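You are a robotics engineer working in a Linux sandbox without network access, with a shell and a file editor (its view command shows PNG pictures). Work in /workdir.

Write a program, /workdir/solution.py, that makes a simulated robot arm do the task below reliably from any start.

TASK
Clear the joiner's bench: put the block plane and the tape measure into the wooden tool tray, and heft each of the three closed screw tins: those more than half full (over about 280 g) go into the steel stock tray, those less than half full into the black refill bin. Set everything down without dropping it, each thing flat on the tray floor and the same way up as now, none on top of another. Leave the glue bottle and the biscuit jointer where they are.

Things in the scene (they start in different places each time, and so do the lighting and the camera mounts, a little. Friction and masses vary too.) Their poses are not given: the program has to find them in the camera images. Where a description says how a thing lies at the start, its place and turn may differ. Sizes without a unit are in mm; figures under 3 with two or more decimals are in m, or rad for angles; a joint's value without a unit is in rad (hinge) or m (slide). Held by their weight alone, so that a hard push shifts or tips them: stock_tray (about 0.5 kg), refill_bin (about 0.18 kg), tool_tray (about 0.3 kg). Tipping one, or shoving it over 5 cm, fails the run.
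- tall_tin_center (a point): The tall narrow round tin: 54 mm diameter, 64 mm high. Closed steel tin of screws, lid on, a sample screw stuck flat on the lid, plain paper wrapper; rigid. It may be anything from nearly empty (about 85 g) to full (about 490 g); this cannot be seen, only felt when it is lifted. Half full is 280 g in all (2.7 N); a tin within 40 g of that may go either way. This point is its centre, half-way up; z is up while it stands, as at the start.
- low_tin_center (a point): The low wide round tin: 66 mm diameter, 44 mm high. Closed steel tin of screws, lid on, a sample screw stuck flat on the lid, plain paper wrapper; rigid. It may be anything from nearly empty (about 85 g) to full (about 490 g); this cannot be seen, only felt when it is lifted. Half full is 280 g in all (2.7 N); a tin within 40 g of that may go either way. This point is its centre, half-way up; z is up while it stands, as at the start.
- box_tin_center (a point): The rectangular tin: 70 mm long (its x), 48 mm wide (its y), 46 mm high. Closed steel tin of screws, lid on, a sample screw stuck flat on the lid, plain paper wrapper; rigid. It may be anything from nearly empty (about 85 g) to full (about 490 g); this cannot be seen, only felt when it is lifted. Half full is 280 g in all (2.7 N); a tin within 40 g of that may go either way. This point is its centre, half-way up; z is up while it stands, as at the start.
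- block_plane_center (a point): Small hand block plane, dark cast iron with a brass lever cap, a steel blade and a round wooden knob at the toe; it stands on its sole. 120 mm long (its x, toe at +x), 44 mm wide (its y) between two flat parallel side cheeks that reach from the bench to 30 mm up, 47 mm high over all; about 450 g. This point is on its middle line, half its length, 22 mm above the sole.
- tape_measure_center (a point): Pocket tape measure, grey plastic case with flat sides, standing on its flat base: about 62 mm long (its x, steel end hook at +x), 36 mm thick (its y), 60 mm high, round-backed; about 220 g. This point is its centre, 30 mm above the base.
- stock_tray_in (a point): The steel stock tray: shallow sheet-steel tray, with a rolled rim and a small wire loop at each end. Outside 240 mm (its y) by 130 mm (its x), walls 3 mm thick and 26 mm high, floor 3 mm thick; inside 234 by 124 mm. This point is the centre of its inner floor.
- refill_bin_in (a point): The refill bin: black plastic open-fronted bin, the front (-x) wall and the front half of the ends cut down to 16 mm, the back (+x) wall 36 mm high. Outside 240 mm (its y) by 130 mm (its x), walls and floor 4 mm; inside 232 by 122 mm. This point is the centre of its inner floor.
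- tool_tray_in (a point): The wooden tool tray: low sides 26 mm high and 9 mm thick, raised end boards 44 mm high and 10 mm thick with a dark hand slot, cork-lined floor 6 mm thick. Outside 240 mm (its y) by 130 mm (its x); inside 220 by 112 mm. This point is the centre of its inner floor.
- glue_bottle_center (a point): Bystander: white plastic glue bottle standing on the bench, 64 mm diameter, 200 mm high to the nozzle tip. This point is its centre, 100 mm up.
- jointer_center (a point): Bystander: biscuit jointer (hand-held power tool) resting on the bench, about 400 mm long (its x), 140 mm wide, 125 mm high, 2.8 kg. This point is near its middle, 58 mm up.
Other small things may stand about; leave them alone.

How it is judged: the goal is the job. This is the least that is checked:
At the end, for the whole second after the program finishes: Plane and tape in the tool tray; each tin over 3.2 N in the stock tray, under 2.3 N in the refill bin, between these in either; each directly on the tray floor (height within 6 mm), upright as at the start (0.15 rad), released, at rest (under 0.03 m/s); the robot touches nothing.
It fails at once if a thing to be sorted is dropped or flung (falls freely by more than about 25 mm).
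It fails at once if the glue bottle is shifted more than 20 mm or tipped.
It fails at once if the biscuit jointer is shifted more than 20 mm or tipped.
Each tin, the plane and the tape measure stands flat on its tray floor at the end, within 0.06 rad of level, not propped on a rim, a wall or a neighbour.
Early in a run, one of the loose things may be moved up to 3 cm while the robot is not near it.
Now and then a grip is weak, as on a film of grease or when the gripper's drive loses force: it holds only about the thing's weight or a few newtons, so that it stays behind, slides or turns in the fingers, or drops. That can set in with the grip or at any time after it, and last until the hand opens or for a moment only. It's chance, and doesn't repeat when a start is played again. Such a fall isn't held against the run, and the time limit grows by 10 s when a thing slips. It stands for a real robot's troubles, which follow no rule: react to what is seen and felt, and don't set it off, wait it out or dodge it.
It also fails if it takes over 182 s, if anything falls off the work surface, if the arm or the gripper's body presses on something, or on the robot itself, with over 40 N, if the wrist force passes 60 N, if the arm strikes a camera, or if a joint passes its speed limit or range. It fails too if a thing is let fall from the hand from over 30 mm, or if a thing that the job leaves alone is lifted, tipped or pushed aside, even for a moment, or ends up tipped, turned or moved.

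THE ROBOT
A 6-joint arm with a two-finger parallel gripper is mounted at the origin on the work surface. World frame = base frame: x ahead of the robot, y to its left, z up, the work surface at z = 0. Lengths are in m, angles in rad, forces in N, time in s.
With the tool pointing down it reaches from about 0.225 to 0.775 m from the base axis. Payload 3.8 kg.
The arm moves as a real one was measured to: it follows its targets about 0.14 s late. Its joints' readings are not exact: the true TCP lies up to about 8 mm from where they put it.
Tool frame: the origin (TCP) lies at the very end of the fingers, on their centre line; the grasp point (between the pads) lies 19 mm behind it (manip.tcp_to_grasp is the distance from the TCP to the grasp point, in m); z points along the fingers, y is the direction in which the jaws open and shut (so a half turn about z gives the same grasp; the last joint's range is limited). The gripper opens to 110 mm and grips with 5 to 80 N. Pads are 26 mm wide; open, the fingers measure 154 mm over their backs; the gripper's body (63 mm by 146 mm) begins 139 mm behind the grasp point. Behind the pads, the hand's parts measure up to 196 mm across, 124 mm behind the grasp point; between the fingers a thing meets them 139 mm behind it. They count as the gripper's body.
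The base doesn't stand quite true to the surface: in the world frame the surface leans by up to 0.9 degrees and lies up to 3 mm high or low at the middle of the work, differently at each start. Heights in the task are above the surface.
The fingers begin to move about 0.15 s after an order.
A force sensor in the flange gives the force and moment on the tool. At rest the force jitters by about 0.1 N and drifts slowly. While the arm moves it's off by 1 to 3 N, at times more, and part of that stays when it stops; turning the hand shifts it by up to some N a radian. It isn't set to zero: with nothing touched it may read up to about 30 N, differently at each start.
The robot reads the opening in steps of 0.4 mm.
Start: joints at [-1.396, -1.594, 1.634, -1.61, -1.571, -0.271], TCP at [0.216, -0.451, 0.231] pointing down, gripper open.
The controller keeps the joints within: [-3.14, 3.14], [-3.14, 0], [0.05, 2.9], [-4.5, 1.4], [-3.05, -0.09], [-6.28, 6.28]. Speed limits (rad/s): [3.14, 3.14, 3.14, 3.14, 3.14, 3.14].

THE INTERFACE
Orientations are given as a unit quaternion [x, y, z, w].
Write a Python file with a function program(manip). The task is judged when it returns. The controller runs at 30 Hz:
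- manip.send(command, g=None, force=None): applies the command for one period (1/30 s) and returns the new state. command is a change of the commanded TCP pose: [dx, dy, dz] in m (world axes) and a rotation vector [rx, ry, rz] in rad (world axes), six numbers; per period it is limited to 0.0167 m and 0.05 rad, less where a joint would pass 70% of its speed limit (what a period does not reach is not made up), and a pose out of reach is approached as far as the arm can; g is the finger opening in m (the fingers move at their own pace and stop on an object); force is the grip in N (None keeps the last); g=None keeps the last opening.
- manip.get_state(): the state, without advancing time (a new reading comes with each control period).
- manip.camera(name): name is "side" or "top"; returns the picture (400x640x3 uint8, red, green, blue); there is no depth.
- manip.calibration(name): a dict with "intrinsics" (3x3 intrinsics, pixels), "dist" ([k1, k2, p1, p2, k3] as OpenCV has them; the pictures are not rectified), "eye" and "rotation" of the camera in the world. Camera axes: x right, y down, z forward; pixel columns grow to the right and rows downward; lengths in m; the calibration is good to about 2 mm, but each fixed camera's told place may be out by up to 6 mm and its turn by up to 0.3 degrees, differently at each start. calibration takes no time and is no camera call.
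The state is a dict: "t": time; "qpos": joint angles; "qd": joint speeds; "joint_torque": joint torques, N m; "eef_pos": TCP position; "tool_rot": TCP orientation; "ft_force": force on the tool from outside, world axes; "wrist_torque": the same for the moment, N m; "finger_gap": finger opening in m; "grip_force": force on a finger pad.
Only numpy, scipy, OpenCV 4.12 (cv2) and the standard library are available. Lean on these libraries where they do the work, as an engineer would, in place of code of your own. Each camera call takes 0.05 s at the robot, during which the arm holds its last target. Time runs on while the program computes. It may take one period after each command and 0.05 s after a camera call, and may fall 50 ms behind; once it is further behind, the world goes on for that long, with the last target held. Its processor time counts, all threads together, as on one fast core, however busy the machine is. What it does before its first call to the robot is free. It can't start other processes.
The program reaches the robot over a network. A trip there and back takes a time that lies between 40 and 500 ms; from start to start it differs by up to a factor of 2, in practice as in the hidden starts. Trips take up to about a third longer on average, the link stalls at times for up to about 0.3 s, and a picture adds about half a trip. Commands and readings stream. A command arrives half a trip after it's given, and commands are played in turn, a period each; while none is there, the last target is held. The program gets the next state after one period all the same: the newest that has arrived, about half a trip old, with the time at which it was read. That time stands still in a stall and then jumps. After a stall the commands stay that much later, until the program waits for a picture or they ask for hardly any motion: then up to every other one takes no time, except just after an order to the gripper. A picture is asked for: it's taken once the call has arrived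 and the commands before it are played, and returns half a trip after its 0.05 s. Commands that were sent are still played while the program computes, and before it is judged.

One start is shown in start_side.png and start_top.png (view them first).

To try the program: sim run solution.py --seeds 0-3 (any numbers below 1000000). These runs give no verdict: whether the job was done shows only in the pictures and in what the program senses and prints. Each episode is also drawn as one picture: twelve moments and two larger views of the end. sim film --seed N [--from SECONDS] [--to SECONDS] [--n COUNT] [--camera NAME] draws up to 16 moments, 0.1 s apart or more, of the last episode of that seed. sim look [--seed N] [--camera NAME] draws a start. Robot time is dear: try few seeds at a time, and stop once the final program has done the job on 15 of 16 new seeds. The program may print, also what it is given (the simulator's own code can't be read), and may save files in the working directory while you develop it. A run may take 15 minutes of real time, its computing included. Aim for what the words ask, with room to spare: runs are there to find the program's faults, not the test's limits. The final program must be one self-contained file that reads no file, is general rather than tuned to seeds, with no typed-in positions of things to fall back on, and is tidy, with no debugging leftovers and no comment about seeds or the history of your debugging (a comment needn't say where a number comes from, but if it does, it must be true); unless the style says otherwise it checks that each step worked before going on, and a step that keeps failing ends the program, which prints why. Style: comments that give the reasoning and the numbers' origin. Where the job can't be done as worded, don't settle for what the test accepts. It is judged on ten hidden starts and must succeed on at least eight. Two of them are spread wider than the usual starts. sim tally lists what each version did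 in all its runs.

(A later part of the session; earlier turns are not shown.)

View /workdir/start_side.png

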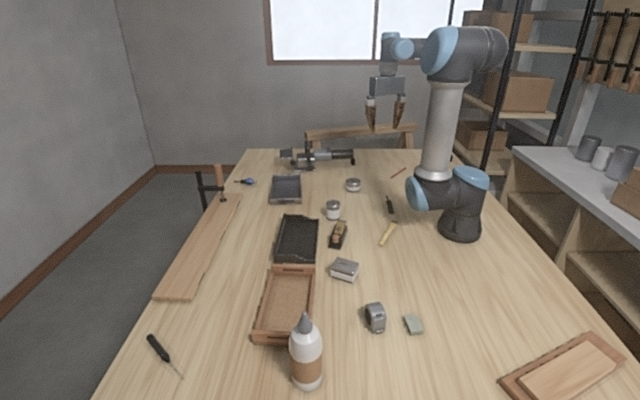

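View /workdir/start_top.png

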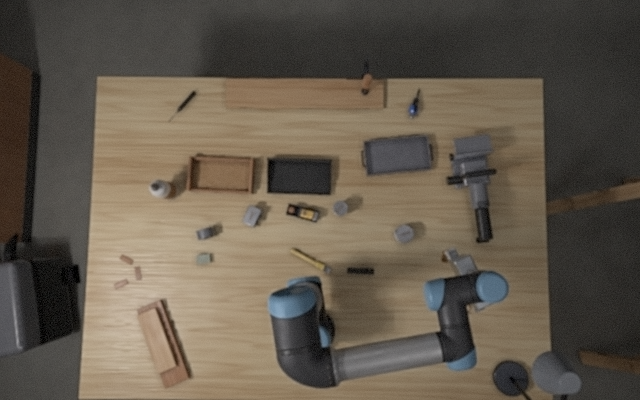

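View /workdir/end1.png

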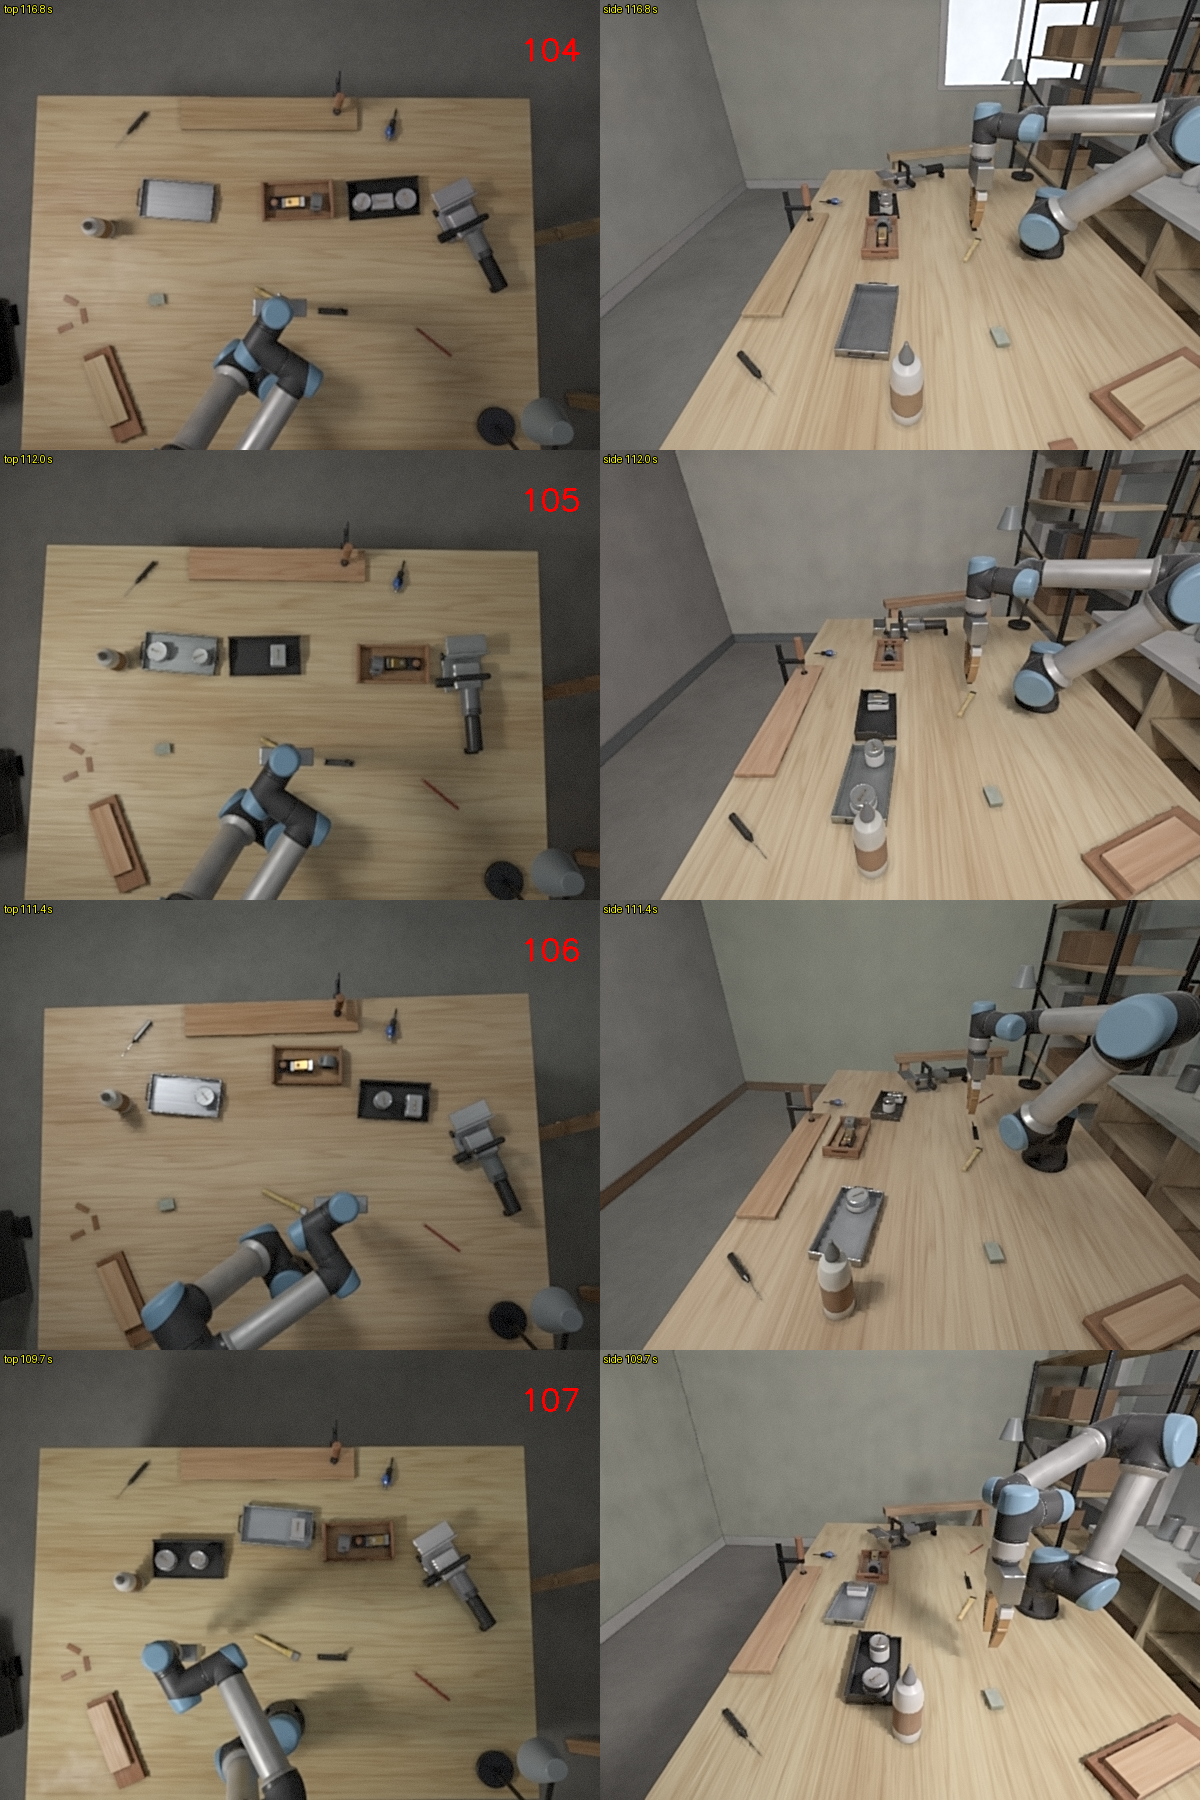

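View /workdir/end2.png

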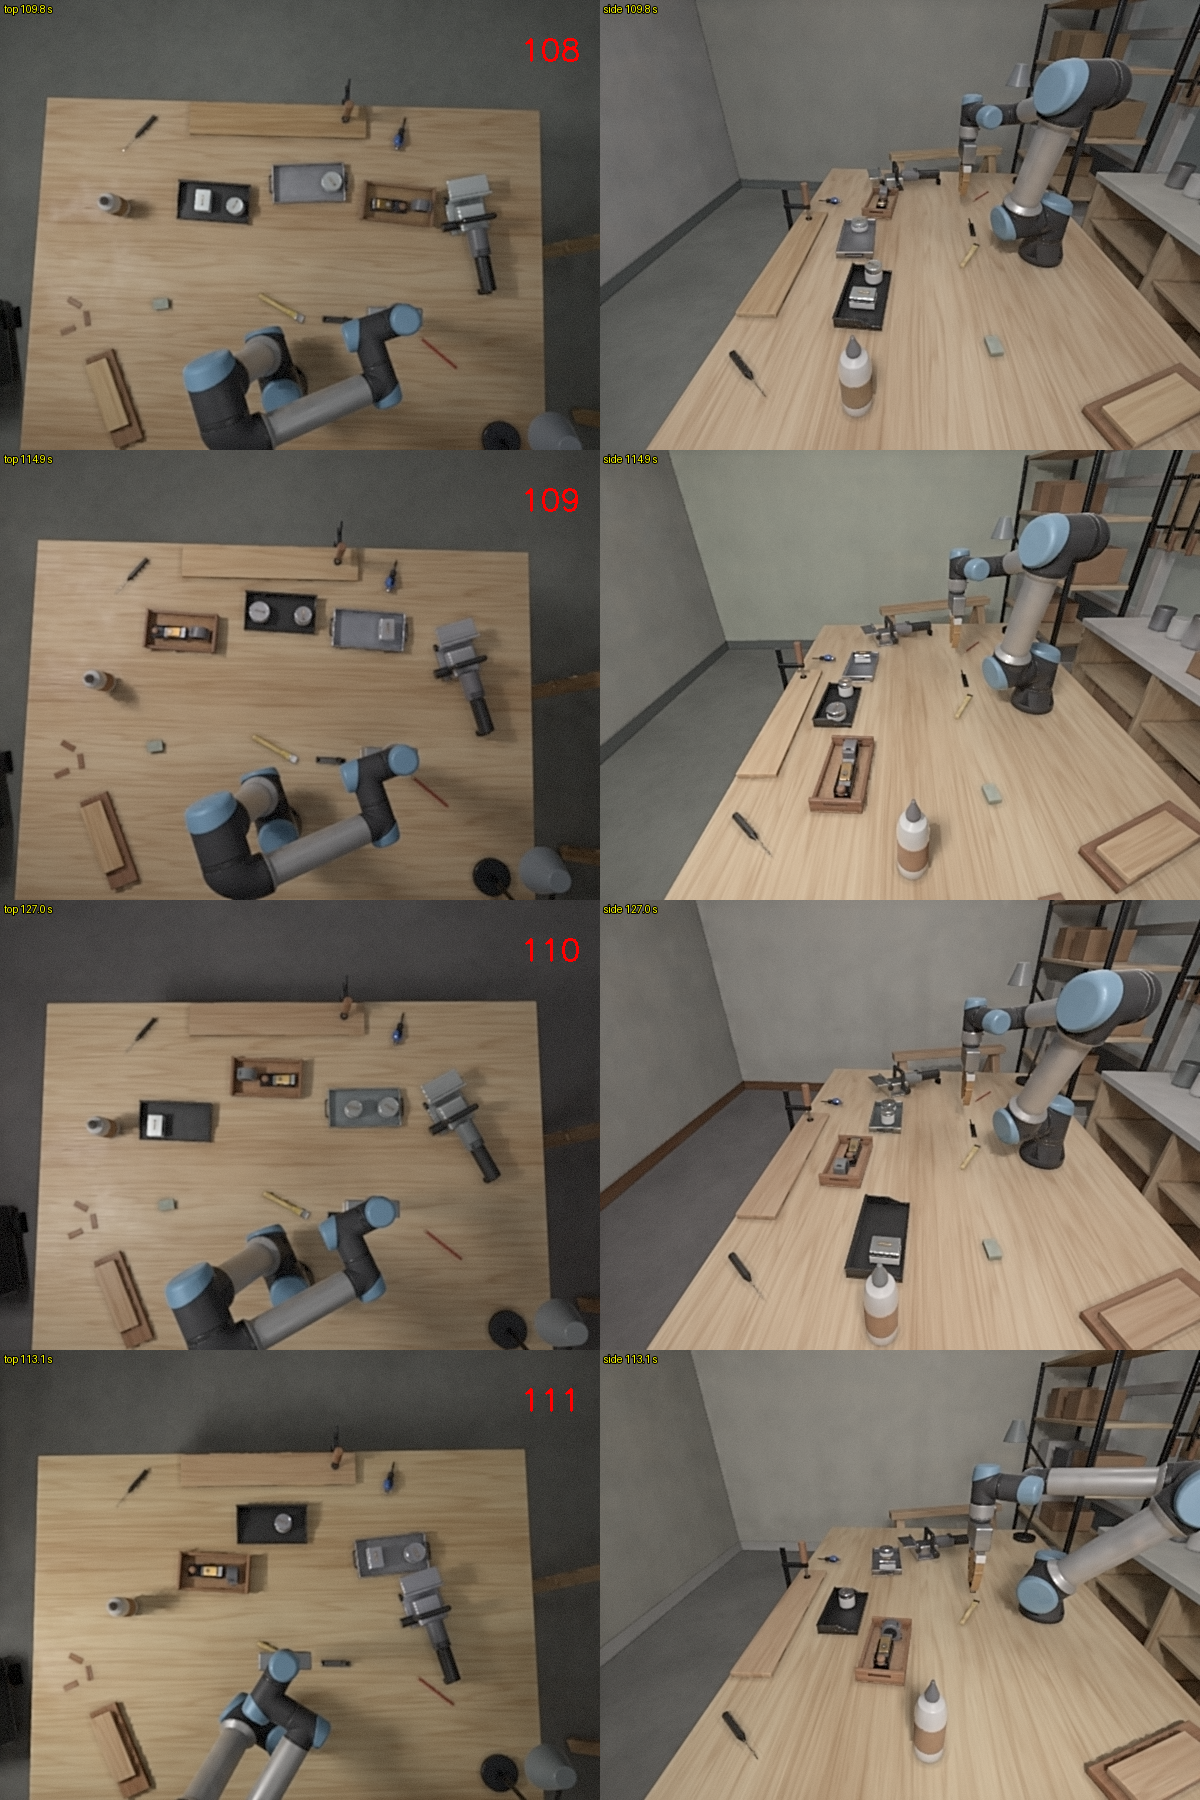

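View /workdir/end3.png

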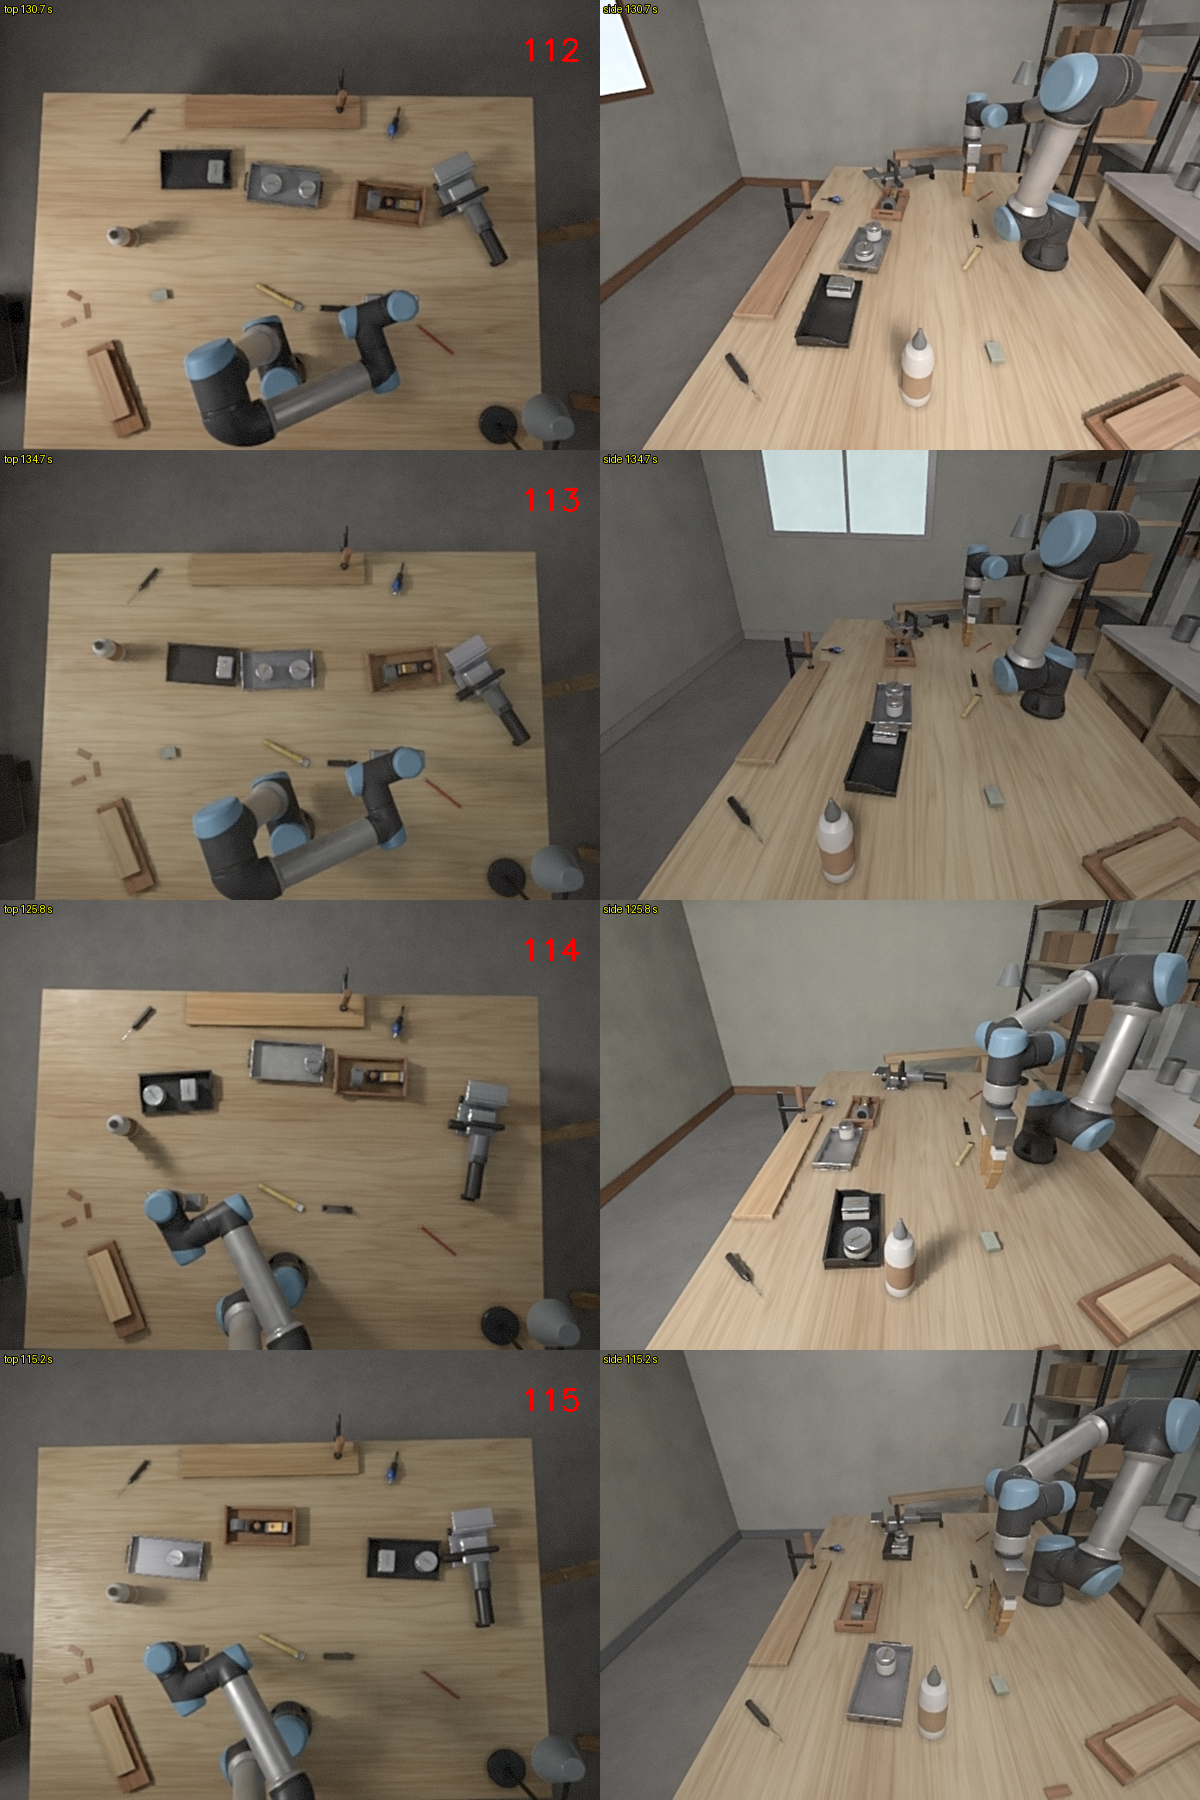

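```bash
cd /workdir && sim film --seed 111 --from 23 --to 29 --n 12 --camera top; sim film --seed 110 --from 38 --to 43 --n 8 --camera side; grep -n "jointer" solution.py | head -50
```

```text
picture: /workdir/pics/part_1_111.png
picture: /workdir/pics/part_2_110.png
423:        # Tone alone can be misled by the jointer or a shadow, so the edges decide.
444:    # The brass cap tells the plane from other dark bars, such as the jointer's tail.
454:    # What is still mostly grey 35 mm around is too big to be one of these: the jointer.
955:        """Heights of the jointer and the odds and ends: whatever is not wood in both views."""
965:        for z in np.arange(0.025, 0.126, 0.02):         # the jointer is 125 mm high
```

View /workdir/pics/part_1_111.png

View /workdir/pics/part_2_110.png

```bash
cd /workdir && sed -n 700,1275p solution.py
```

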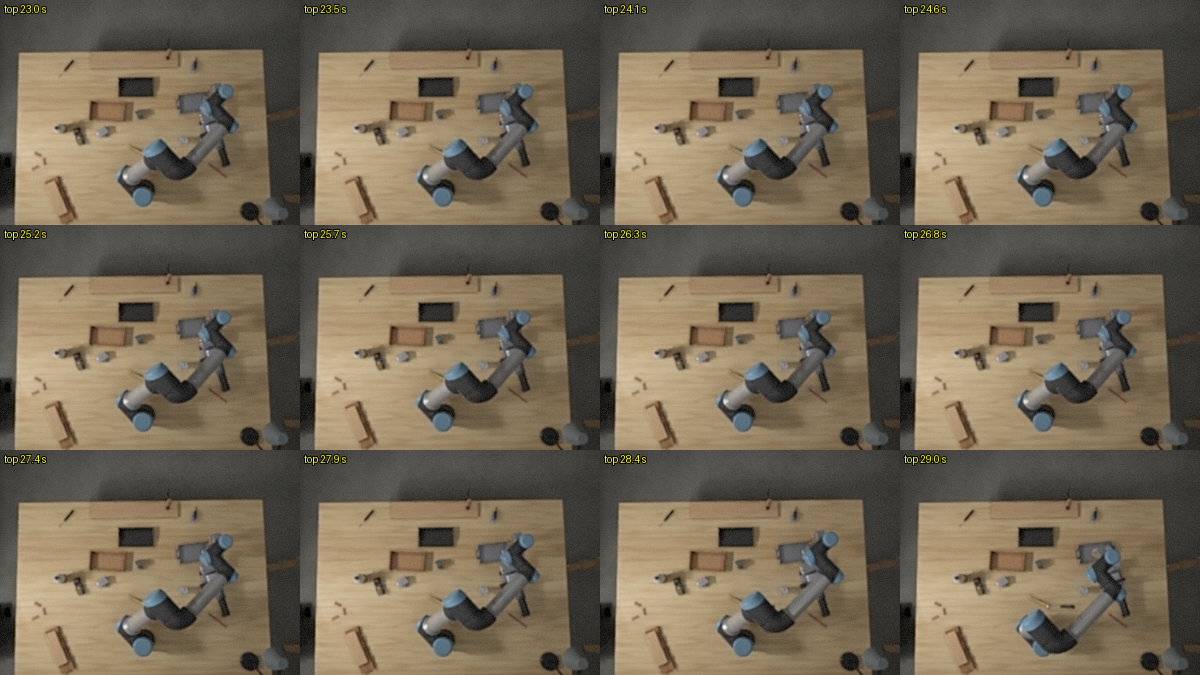

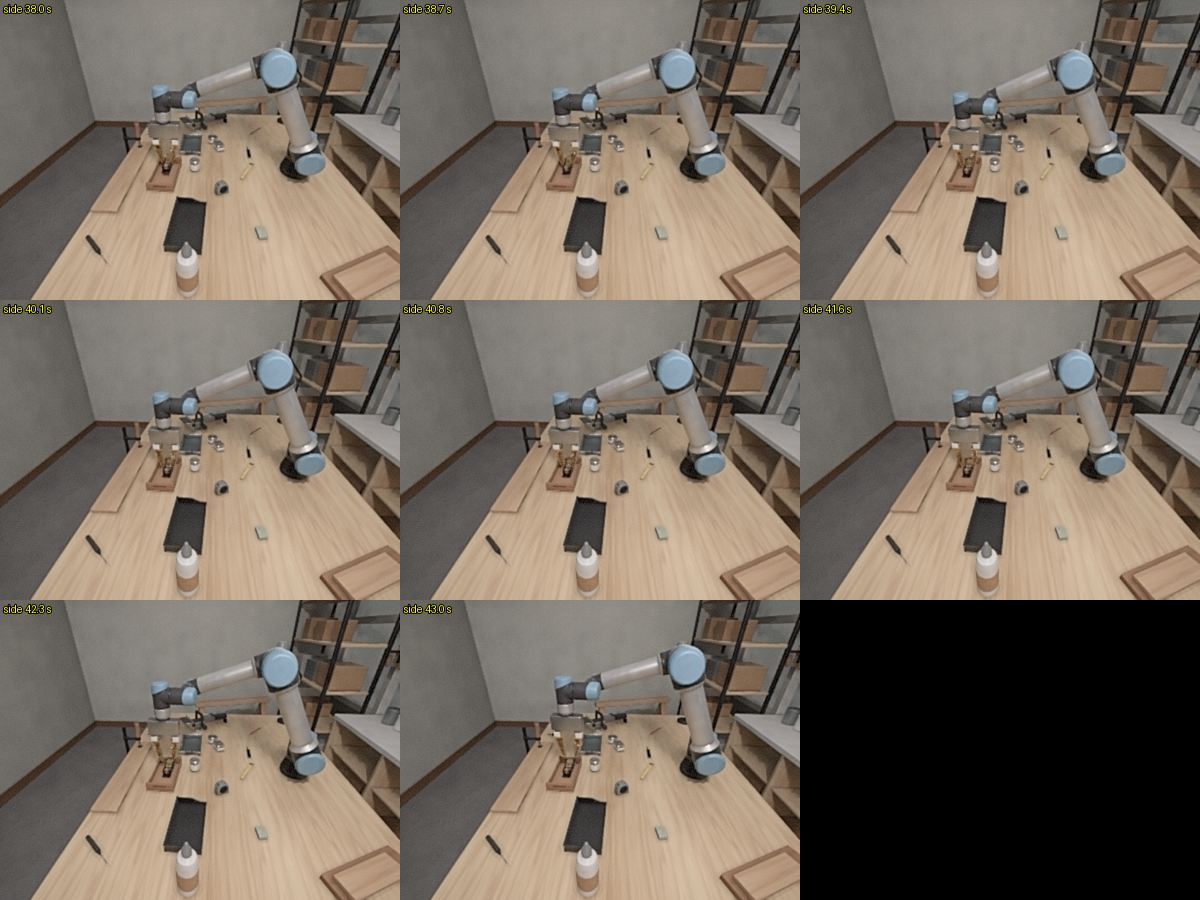

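```text
        """The downward load at the hand in N, plus a constant that depends on the pose.

        It is the shoulder and elbow torques over their lever arms. At rest these repeat to
        about 0.03 N, whereas the wrist sensor reads about 0.5 N more after a lift than
        after a descent, which is as much as the margin between a light and a heavy tin.
        """
        states = self.readings(22)[6:]
        reach = arm_plane(self.tcp[:2])[1]
        levers = np.array([reach, reach - UPPER_ARM * np.cos(self.state["qpos"][1])])
        torques = np.mean([s["joint_torque"][1:3] for s in states], 0)
        return -torques @ levers / (levers @ levers)


# --------------------------------------------------------------------------------------
# Room for the hand. Obstacles are points (x, y, height of the top above the bench).
# --------------------------------------------------------------------------------------

def hand_half_sizes(above, gap):
    """Half sizes of the hand, across and along the jaws, up to a height above its tips.

    The fingers are wedges: 22 mm thick at the top of the pads and 43 mm further up by the
    task's figures, and nearly pointed at the tip in the pictures.
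    """
    across = np.interp(above, [0.08, 0.11, 0.14, 0.15], [0.013, 0.016, 0.016, 0.032])
    along = gap / 2 + np.interp(above, [0, 0.038, 0.09], [0.005, 0.022, 0.043])
    return across, np.maximum(along, 0.073 * (above > 0.14))


def hand_clearance(obstacles, xy, yaw, height, gap):
    """Least distance to the obstacles for a hand that comes straight down at each xy."""
    obstacles = obstacles[(obstacles[:, 2] > height - 5 * MM)
                          & (np.linalg.norm(obstacles[:, :2] - xy.mean(0), axis=1) < 0.25)]
    across, along = hand_half_sizes(obstacles[:, 2] - height + 2 * MM, gap)
    frame = turn(yaw)[:2, :2]
    (ox, oy), (hx, hy) = (obstacles[:, :2] @ frame).T, (xy @ frame).T[..., None]
    return box_distance(np.abs(ox - hx) - along, np.abs(oy - hy) - across).min(1, initial=1.0)


def outline(thing):
    """A thing as obstacle points."""
    kind = thing.kind
    if kind.name == "glue bottle":
        points = lathe((32, 135), (22, 160), (12, 180), (5, 200)) * MM
    elif kind.period == 0:
        points = circle(kind.half[0], kind.height)
    else:
        sizes = [kind.half] + ([kind.inner] if kind.inner else [])
        xy = np.vstack([np.linspace(a, b, int(np.linalg.norm(b - a) / (8 * MM)), endpoint=False)
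                        for size in sizes for corners in [rectangle(*size, 0)[:, :2]]
                        for a, b in zip(corners, np.roll(corners, 1, 0))])
        heights = np.full(len(xy), kind.height)
        if kind.name == "refill bin":
            heights = np.interp(xy[:, 0], [-0.035, 0.0], [0.016, 0.036])
        elif kind.name == "tool tray":
            heights[np.abs(xy[:, 1]) < kind.inner[1] - MM] = 0.026
        points = at_height(xy, heights)
    return at_height(thing.world(points[:, :2]), points[:, 2] + thing.lift)


def wall_clearance(tray, kind, xy, yaw):
    """From the footprint of a thing at each xy to the nearest wall; negative if not inside."""
    extent = np.array(kind.half)
    if kind.period:
        extent = np.abs(turn(yaw - tray.yaw)[:2, :2]) @ extent
    return (tray.kind.inner - extent - np.abs(tray.local(xy))).min(-1)


@dataclass
class HandPose:
    held: Kind                  # with its half sizes across and along the jaws
    xy: np.ndarray
    yaw: float
    height: float               # of the fingertips above the bench
    gap: float
    room: float                 # least clearance


def plan_grasp(thing, obstacles):
    """Between two parallel sides, as deep and as wide open as the neighbours allow."""
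    kind = thing.kind
    if kind.period == 0:
        # Jaws along x have a slight edge: that is how things go into the trays.
        ways = [(kind, yaw, MM * np.sin(yaw)) for yaw in np.radians(np.arange(0, 180, 10))]
    else:
        ways = [(kind, thing.yaw + np.pi / 2, 0.0)]
    if kind.name == "box tin":
        ways.append((replace(kind, half=kind.half[::-1]), thing.yaw, 4 * MM))
    # At least 10 mm up, for the error in height, and with 16 mm or more of the side between
    # the pads; the plane's cheeks end 30 mm up.
    depths = np.array((10, 14) if kind.name == "block plane" else (12, 20, 28)) * MM
    if thing.leaning:
        # It is tilted about the rim, so only jaws along the rim meet it squarely.
        rim = obstacles[thing.distance(obstacles[:, :2]) < 0, :2]
        along = np.linalg.svd(rim - rim.mean(0))[2][0]
        ways = [(held, yaw, -0.05 * abs(along @ turn(yaw)[:2, 0])) for held, yaw, _ in ways]
        depths = np.array([14 * MM])            # the fingertips stay just above the rim
    options = []
    for held, yaw, handicap in ways:
        for height in thing.lift + depths:
            for play in np.array([5, 7, 10, 13, 16]) * MM:
                gap = 2 * (held.half[1] + play)
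                room = min(play, hand_clearance(obstacles, thing.xy[None], yaw, height, gap)[0])
                options.append((room - 0.2 * height - handicap,
                                HandPose(held, thing.xy, yaw, height, gap, room)))
    return max(options, key=lambda o: o[0])[1]


def plan_release(kind, depth, tray, neighbours, obstacles, more_to_come):
    """The place in the tray with most room, or one towards an end if others may follow.

    Three tins take up 190 of the 232 mm, so each of the four gaps can be a good 10 mm.
    """
    places = tray.world(grid(span(0.042, 3 * MM), span(0.096, 3 * MM)).reshape(-1, 2))
    enough = (11 if more_to_come else 25) * MM
    gap, height = 2 * (kind.half[1] + 4 * MM), tray.kind.floor + depth
    options = []
    for yaw in tray.yaw + np.radians((0, 90) if kind.period else (0, 30, 60, 90, 120, 150)):
        shape = Thing(kind, np.zeros(2), yaw - np.pi / 2)
        room = wall_clearance(tray, kind, places, shape.yaw)
        for other in neighbours:
            room = np.minimum(room, shape.distance(outline(other)[:, :2] - places[:, None]).min(1))
            room[other.distance(places) < 0] = -1
        xy, room = places[room > 0], room[room > 0]
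        if len(xy):
            room = np.minimum(room, hand_clearance(obstacles, xy, yaw, height, gap))
            # How far its inner edge stays from the middle of the tray.
            lengthwise = abs(np.cos(yaw - tray.yaw)) > 0.7
            aside = np.abs(tray.local(xy)[:, 1]) - kind.half[0 if lengthwise else 1]
            # Room counts in full up to `enough`; packing and reach then break the ties.
            merit = np.minimum(room, enough) + 0.02 * room + 0.1 * more_to_come * aside
            merit -= 0.3 * np.maximum(np.linalg.norm(xy, axis=1) - REACH, 0)
            i = merit.argmax()
            options.append((merit[i], HandPose(kind, xy[i], yaw, height, gap, room[i])))
    return max(options, key=lambda o: o[0])[1] if options else None


def passing_heights(obstacles, route, gap, load=None):
    """For each point of a route, the fingertip height at which a turning hand passes all.

    The margins, 15 mm sideways and 20 mm up, cover aiming errors and rounded corners. A
    load is allowed to have slid right down to the fingertips and still not touch.
    """
    distance = np.linalg.norm(obstacles[:, :2] - route[:, None], axis=2) - 15 * MM
    above = np.linspace(0, 0.16, 33)
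    radius = np.hypot(*hand_half_sizes(above, gap)) + 1e-6 * above
    # How far up the hand an obstacle at this distance would meet it.
    meets = np.interp(distance, radius, above, right=1.0)
    needed = obstacles[:, 2] - meets + 20 * MM
    if load:
        reach = np.hypot(*load.half) if load.period else load.half[0]
        needed = np.where(distance < reach, obstacles[:, 2] + load.height - 5 * MM, needed)
    return needed.max(1, initial=0.0)


def plan_carry(obstacles, start, end, load):
    """A low curve that spends little of its length over anything.

    A thing that drops onto flat bench stays upright; one that hits a rim or a tin may not.
    """
    obstacles = obstacles[::2]
    t = np.linspace(0, 1, 25)[:, None]
    along = (end - start) * [0, 1]
    options = []
    # Cubic Bezier curves that swing more or less towards the base, where the bench is clearest.
    for out in (0.0, -0.08, -0.16, 0.08):
        for back in (0.0, -0.1, -0.2, -0.3):
            for square in (0.0, 0.3):
                first, second = start + [out, 0] + 0.2 * along, end + [back, 0] - square * along
                route = ((1 - t) ** 3 * start + 3 * t * (1 - t) * ((1 - t) * first + t * second)
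                         + t ** 3 * end)
                if np.linalg.norm(route, axis=1).min() < min(0.27, np.linalg.norm(start) - MM):
                    continue
                lengths = np.linalg.norm(np.diff(route, axis=0), axis=1)
                heights = passing_heights(obstacles, route, 2 * load.half[1], load)
                over = heights[1:] > load.height + 5 * MM
                # A length over something counts fourfold, a millimetre of height sixfold.
                options.append((lengths @ (1 + 3 * over) + 6 * heights.max(), route))
    return min(options, key=lambda o: o[0])[1] if options else np.linspace(start, end, 25)


# --------------------------------------------------------------------------------------
# The job
# --------------------------------------------------------------------------------------

HALF_FULL = 2.75        # N: 280 g, and the middle of the band that may go either way
# Two pads with a friction of about 1 (measured) then hold 30 N: six times the heaviest
# thing, yet a thing that meets the floor slides long before the wrist's limit of 60 N.
GRIP = 15.0
# The jaws are ordered only this far inside a thing's width. Ordered shut, they would snap
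# over the edge of a thing that slides out, and wedge it away.
SQUEEZE = 7 * MM
TIGHT = 6 * MM          # twice the usual aiming error; with less room the hand creeps
ATTEMPTS = 4            # at any one step


def certainty(thing):
    """Positive for a believable sighting. True ones score 0.65 or more on the bench, and
    0.4 or more for a steel tin in the steel tray."""
    return thing.score - (0.25 if thing.lift else 0.5)


class Slip(Exception):
    """This attempt at a thing has gone wrong; look again and retry."""


class Job:
    def __init__(self, manip):
        self.manip = manip
        self.arm = Arm(manip)
        self.rig = Rig([manip.calibration(name) for name in CAMERAS])
        self.trays, self.things = {}, {}
        self.clutter = np.zeros(BENCH.shape[:2])        # heights of all that has no model
        self.home = {name: "tool tray" for name in TOOLS}       # tins join once hefted
        self.before = {}                                # name: last views of it on the bench
        self.felt_down = set()                          # set down as expected, by feel
        self.tries = dict.fromkeys(TINS + TOOLS, 0)
        self.trouble = {}                               # name: what last went wrong
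        self.lost = {}                                  # name: where it left the hand

    def say(self, text):
        print(f"{self.arm.state['t']:6.1f} s  {text}")

    # ---- seeing ----

    def views(self):
        return [View(camera, self.manip.camera(name))
                for name, camera in zip(CAMERAS, self.rig.cameras)]

    def survey(self):
        """Find everything, and bring the two cameras into agreement on it."""
        rig = self.rig
        for _ in range(ATTEMPTS):
            views = self.views()
            rig.ties.clear()
            free = 1 - arm_mask(views[0].camera, self.arm.tcp)
            self.trays = find_trays(rig, views[0], free)
            for tray in self.trays.values():
                rig.tie(views, tray)
                free *= 1 - silhouette(views[0].camera, tray)
            rig.adjust()
            self.things = find_things(rig, views, free)
            found = {**self.trays, **self.things}
            missing = [name for name in TINS + TOOLS + TRAYS
                       if name not in found or certainty(found[name]) < 0]
            if not missing:
                for thing in self.things.values():
                    rig.tie(views, thing)
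                rig.adjust()
                self.map_clutter(views)
                return
            # Perhaps the arm is in the way: draw it in, where it hides least.
            self.arm.follow([np.r_[0.25, self.arm.pose[1] / 2, 0.25, np.pi / 2]], 0.25)
        raise Failure("cannot find: " + ", ".join(missing))

    def map_clutter(self, views):
        """Heights of the jointer and the odds and ends: whatever is not wood in both views."""
        top, side = views
        masks = [((v.maps["grey"] > 0.45) | (v.maps["dark"] > 0.9) | (v.maps["red"] > 0.85))
                 .astype(np.float32) for v in views]
        hidden = arm_mask(top.camera, self.arm.tcp)
        for thing in (*self.trays.values(), *self.things.values()):
            masks[0] *= 1 - silhouette(top.camera, thing, 4)
        masks[0] = cv2.morphologyEx(masks[0] * (1 - hidden), cv2.MORPH_OPEN, np.ones((2, 2)))
        masks[1] = cv2.dilate(masks[1], np.ones((3, 3)))
        heights = 0.015 * (top.plan(masks[0], 0.0) > 0.5)
        for z in np.arange(0.025, 0.126, 0.02):         # the jointer is 125 mm high
            heights[(top.plan(masks[0], z) > 0.5) & (side.plan(masks[1], z) > 0.5)] = z + 0.01
        # Whatever lies behind it makes a pencil look tall from the side; none of the
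        # odds and ends is over twice as high as it is wide.
        blobs, count = ndimage.label(top.plan(masks[0], 0.0) + heights > 0)
        radius = ndimage.distance_transform_edt(top.plan(masks[0], 0.02) > 0.5) * CELL
        widths = 2 * ndimage.maximum(radius, blobs, np.arange(count + 1))
        heights = np.minimum(heights, np.maximum(2 * widths[blobs], 0.015))
        unseen = top.plan(hidden, 0.06) > 0
        self.clutter = np.where(unseen, np.maximum(self.clutter, heights), heights)

    def obstacles(self, but=None):
        """Obstacle points: the clutter's outlines, every other cell within, and all else."""
        occupied = self.clutter > 0
        cells = occupied & ~ndimage.binary_erosion(occupied)
        cells[::2, ::2] = occupied[::2, ::2]
        known = [t for name, t in {**self.trays, **self.things}.items() if name != but]
        return np.vstack([at_height(BENCH[cells], self.clutter[cells])]
                         + [outline(t) for t in known])

    def calibrate(self):
        """Show the hand to both cameras at three places spread over the work."""
        spots = np.array([t.xy for name, t in {**self.trays, **self.things}.items()
                          if name != "glue bottle"])
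        (near, right), (far, left) = np.percentile(spots, [15, 85], axis=0)
        self.arm.step(g=SHOW_GAP)
        seen = 0
        for xy in ((near, right), (far, (left + right) / 2), (near, left)):
            self.travel(np.array(xy), 0.09, 0.0)
            top, side = self.views()
            tcp, base = self.arm.tcp, self.arm.state["qpos"][0]
            # In clear view the cap scores 1 or more and the faces about 0.5.
            seen += self.rig.mark(top, WRIST_CAP, "blue", tcp, base, 0.38, 0.8)
            self.rig.mark(side, WRIST_CAP, "blue", tcp, base, 0.38, 0.7)
            self.rig.mark(side, HAND_FACES, "grey", tcp, self.arm.pose[3], 0.16, 0.35)
        if seen < 2:
            raise Failure("the top camera does not show the wrist where the arm reports it")
        self.rig.adjust()

    def refind(self, views, thing, reach, yaw_reach=np.pi):
        """Fit a thing near its last pose, on the bench or in a tray, clear of the others."""
        others = [t for t in self.things.values() if t.kind is not thing.kind]

        def vacant(xy):
            return np.min([t.distance(xy) for t in others], 0) > 0.5 * thing.kind.half[1]

        def on_bench(xy):
            return vacant(xy) & (np.min([t.distance(xy) for t in self.trays.values()], 0) > 0)

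        found = [fit(self.rig, views, replace(thing, lift=0.0), reach, yaw_reach, on_bench)]
        before = self.before.get(thing.kind.name)       # None if never taken up
        for tray in self.trays.values():
            if before and tray.distance(thing.xy) < reach:
                changes = [view.since(old) for view, old in zip(views, before)]
                found.append(fit(self.rig, changes, replace(thing, lift=tray.kind.floor), reach,
                                 yaw_reach, lambda xy: vacant(xy) & (tray.distance(xy) < 0),
                                 weights=(2, 1)))       # from the side, walls hide its base
        return max(found, key=certainty)

    def look(self):
        """Draw the arm out of the way and bring every pose up to date."""
        top = self.rig.cameras[0]
        watched = np.vstack([outline(t) for t in self.things.values()])
        pixels = top.project(watched)[None]
        parks = [np.array([0.25, y]) for y in span(0.3, 0.075)]
        self.travel(min(parks, key=lambda xy: np.linalg.norm(xy - self.arm.pose[:2])
                        + 20 * sample(arm_mask(top, at_height(xy, 0.1)), pixels).mean()),
                    0.1, np.pi / 2)
        views = self.views()
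        # Between looks something may have been nudged by up to 30 mm.
        for name, tray in self.trays.items():
            found = fit(self.rig, views, tray, 40 * MM, 0.2, weights=(2, 1))
            # Contents spoil the fit, so a tray in use is only moved on clear evidence.
            if (not self.contents(tray) or found.score
                    > fit(self.rig, views, tray, 7 * MM, 0.03, weights=(2, 1)).score + 0.1):
                self.trays[name] = found
        for name, thing in self.things.items():
            if name in self.felt_down:
                # The hand knows its place better than the cameras do; they only confirm it.
                thing.score = self.refind(views, thing, 4 * MM, 0.1).score
                if certainty(thing) > 0:
                    continue
                self.felt_down.remove(name)
            if name in self.lost:
                thing = replace(thing, xy=self.lost.pop(name))
                found = self.refind(views, thing, 0.1)
            else:
                found = self.refind(views, thing, 40 * MM)
            if name != "glue bottle" and certainty(found) < 0:
                found = self.refind(views, thing, 0.16)
            self.things[name] = found
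        self.map_clutter(views)
        return views

    def contents(self, tray):
        return [t for t in self.things.values() if tray.distance(t.xy) < 0]

    def room_around(self, thing):
        """From its footprint to the nearest wall or neighbour; negative if it lies across one."""
        return min(thing.distance(outline(other)[:, :2]).min()
                   for name, other in {**self.trays, **self.things}.items()
                   if name != thing.kind.name)

    def at_home(self, name):
        thing = self.things[name]
        return (name in self.home and certainty(thing) > 0
                and self.trays[self.home[name]].distance(thing.xy) < 0)

    def more_to_come(self, name):
        """Might another thing still have to go into the same tray?"""
        return any(other != name and other not in self.felt_down
                   and self.home.get(other, self.home[name]) == self.home[name]
                   for other in (TINS if name in TINS else TOOLS))

    def put_away(self, name):
        """Is it standing free on the floor of the tray where it belongs?"""
        if not self.at_home(name):
            return False
        room = self.room_around(self.things[name])
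        if name in self.felt_down:
            return room > -2 * MM
        # It fell in. That will do only if it is clearly free and in nothing's way.
        return room > TIGHT and not self.more_to_come(name)

    # ---- moving ----

    def pose(self, xy, height, yaw):
        return np.r_[self.rig.target(xy, height), yaw]

    def travel(self, xy, height, yaw):
        """With an empty hand: up over everything on the way, across, and down."""
        start, now = self.rig.where(self.arm.pose[:3])
        route = np.linspace(start, xy, 20)
        needed = passing_heights(self.obstacles(), route, 0.11)
        over = max(height, needed.max())
        yaws = np.linspace(self.arm.pose[3], self.arm.nearest_yaw(yaw), len(route))
        heights = np.linspace(max(now, over), over, len(route))
        poses = [self.pose(*p) for p in zip(route, heights, yaws)]
        self.arm.follow(poses + [self.pose(xy, height, yaws[-1])], 0.3)

    def dropped(self, kind):
        """The jaws reach their order, and stop pressing, only if the thing has left them."""
        return (self.arm.gap < 2 * kind.half[1] - SQUEEZE + 1.5 * MM
                and self.arm.state["grip_force"] < 1.0)

    def pick(self, thing, grasp):
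        """Grasp a thing and lift it clear of the bench; returns its weight."""
        arm, kind = self.arm, grasp.held
        top = thing.lift + kind.height + (0.03 if grasp.room < TIGHT else 0.0)
        arm.step(g=grasp.gap)
        # From this height the fingertips are above its top, so whatever still hangs in them
        # later cannot be resting on the bench.
        self.travel(thing.xy, top + 10 * MM, grasp.yaw)
        hover, bottom = arm.pose[2], self.rig.target(thing.xy, grasp.height)[2]
        empty = arm.load()
        # If the thing is not where it was seen, a fingertip lands on its top: pass that slowly.
        below_top = self.rig.target(thing.xy, thing.lift + kind.height - 5 * MM)[2]
        creep = [(below_top if grasp.room > TIGHT else bottom, 1.0), (bottom, bottom + 4 * MM)]
        if arm.feel_down(bottom, creep):
            excess = self.rig.where(arm.tcp)[1] - thing.lift
            if thing.lift == 0 and excess < 15 * MM:        # no rim is that low
                self.rig.touched(excess)
            raise Slip(f"a finger met something {excess / MM:.0f} mm up")
        arm.grip(2 * kind.half[1] - SQUEEZE)
        width = arm.gap
        if abs(width + MM - 2 * kind.half[1]) > 3.5 * MM:       # the pads give by about 1 mm
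            raise Slip(f"the fingers closed to {width / MM:.0f} mm, which is not its width")
        if not arm.vertical(hover, 0.08, lambda: self.dropped(kind)):
            raise Slip("it stayed behind")
        weight = arm.load() - empty
        if self.dropped(kind):
            raise Slip("it slid out while being hefted")
        if weight < 0.4:                        # half of what an empty tin weighs
            self.set_down(thing, grasp)
            raise Slip("it does not hang free")
        self.say(f"{kind.name}: {width / MM:.1f} mm between the pads, {weight:.2f} N")
        return weight

    def place(self, thing, grasp):
        """Carry the held thing to its tray and set it down."""
        arm, kind, name = self.arm, grasp.held, thing.kind.name
        tray = self.trays[self.home[name]]
        obstacles = self.obstacles(but=name)
        inside = [t for t in self.contents(tray) if t.kind.name != name]
        spot = plan_release(kind, grasp.height - thing.lift, tray, inside, obstacles,
                            self.more_to_come(name))
        if spot is None or spot.room < MM:
            self.set_down(thing, grasp)
            raise Slip(f"no room in the {tray.kind.name}")
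        start, now = self.rig.where(arm.pose[:3])
        route = plan_carry(obstacles, start, spot.xy, kind)
        needed = np.maximum(passing_heights(obstacles, route, 2 * kind.half[1], kind), now)
        # Rise ahead of an obstacle, at a gentle slope, and do not dip between two.
        needed = np.minimum(np.maximum.accumulate(needed),
                            np.maximum.accumulate(needed[::-1])[::-1])
        apart = np.linalg.norm(route - route[:, None], axis=2)
        heights = (needed - 0.5 * np.maximum(apart - 0.02, 0)).max(1)
        yaws = np.linspace(arm.pose[3], arm.nearest_yaw(spot.yaw), len(route))
        # At 0.2 m/s a dropped thing has under half the energy it would take to tip it over.
        if not arm.follow([self.pose(*p) for p in zip(route, heights, yaws)], 0.2,
                          lambda: self.dropped(kind)):
            raise Slip("it dropped on the way")
        self.things[name] = replace(thing, xy=spot.xy, yaw=thing.yaw + yaws[-1] - yaws[0],
                                    lift=tray.kind.floor, leaning=False)
        early = self.set_down(self.things[name], spot)
        self.say(f"{name}: in the {tray.kind.name} with {spot.room / MM:.0f} mm to spare, "
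                 f"floor met {early / MM:+.1f} mm from where expected")
        # Met early with room all round, it has only slid down in the fingers. One that was
        # taken up tilted shifts as it settles, so the cameras must find it again.
        if (early < 7 * MM or spot.room > TIGHT) and not thing.leaning:
            self.felt_down.add(name)

    def set_down(self, thing, spot):
        """Lower until the floor is felt, then let go; returns how much early it was met."""
        arm, kind = self.arm, spot.held
        expected = self.rig.target(spot.xy, spot.height)[2]
        top = self.rig.target(spot.xy, thing.lift + kind.height)[2]
        # A weak grip may never push back; with the fingertips just off the floor it is down.
        lowest = self.rig.target(spot.xy, thing.lift + 2 * MM)[2]
        near = expected + 7 * MM
        # Creep near the floor, and just above `top`: should the thing slide out there, the
        # fingertips would land on it before the news arrives.
        creep = [(lowest, near if spot.room > TIGHT else 1.0), (top - 2 * MM, top + 14 * MM)]
        arm.feel_down(lowest, creep, lambda: self.dropped(kind))
        if arm.tcp[2] > near - 2 * MM and not self.dropped(kind):
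            # Met at speed, it has slid or turned in the fingers and may hang free again.
            arm.vertical(arm.pose[2] + MM)
            arm.feel_down(lowest, [(lowest, 1.0)], lambda: self.dropped(kind))
        early = arm.tcp[2] - expected
        if self.dropped(kind):
            raise Slip("it slid out while being lowered")
        arm.grip(spot.gap)
        arm.vertical(top + max(early, 0) + 10 * MM)
        return early

    def recover(self, kind):
        """Let go and get clear, without knocking whatever is now under the fingers."""
        arm, name = self.arm, kind.name
        self.lost[name] = self.rig.where(arm.tcp)[0]
        arm.settle()
        arm.grip(min(max(arm.gap + 4 * MM, 2 * kind.half[1] + 8 * MM), 0.11))
        arm.vertical(max(arm.pose[2], self.rig.target(self.lost[name], kind.height + 0.03)[2]))

    def choose(self, names):
        """The next thing to take, and how."""
        options = []
        for name in names:
            thing = self.things[name]
            if name in self.before and self.room_around(thing) < -2 * MM:
                # Leaning on a 26 mm rim, its middle is raised by about this much.
                thing = replace(thing, lift=18 * MM, leaning=True)
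            grasp = plan_grasp(thing, self.obstacles(but=name))
            # Hemmed-in things wait until their neighbours have gone. Of the rest, those that
            # fell into a tray go first, then those nearest the trays, which clears the way.
            merit = (min(grasp.room, 12 * MM) - 5 * MM * self.tries[name]
                     + 20 * MM * (thing.lift > 0) + 0.01 * thing.xy[0])
            options.append((merit, thing, grasp))
        return max(options, key=lambda o: o[0])[1:]

    def worth_trying(self, name):
        # An attempt takes about 20 of the 182 s; late on, a thing already in its tray stays.
        late = self.arm.state["t"] > 150 and self.at_home(name)
        return self.tries[name] < ATTEMPTS and not late

    def run(self):
        self.survey()
        self.calibrate()
        while True:
            views = self.look()
            todo = [name for name in self.tries if not self.put_away(name)]
            if not todo:
                self.say("the bench is clear")
                return
            pending = [name for name in todo if self.worth_trying(name)]
            if not pending:
                raise Failure("not properly put away: " + "; ".join(
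                    f"{name} ({self.trouble.get(name, 'not standing free')})" for name in todo))
            seen = [name for name in pending if certainty(self.things[name]) > 0]
            if not seen:
                for name in pending:
                    self.tries[name] += 1
                    self.trouble[name] = "it is nowhere to be seen standing upright"
                continue
            thing, grasp = self.choose(seen)
            name = thing.kind.name
            self.tries[name] += 1
            self.felt_down.discard(name)
            if not thing.lift or name not in self.before:
                self.before[name] = views
            self.say(f"{name}: taking it with {grasp.room / MM:.0f} mm to spare")
            try:
                weight = self.pick(thing, grasp)
                if name in TINS:
                    self.home[name] = "stock tray" if weight > HALF_FULL else "refill bin"
                self.place(thing, grasp)
            except Slip as slip:
                self.say(f"{name}: {slip}")
                self.trouble[name] = str(slip)
                self.recover(grasp.held)


def program(manip):
    try:
        Job(manip).run()
    except Failure as failure:
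        print("Stopped:", failure)
```

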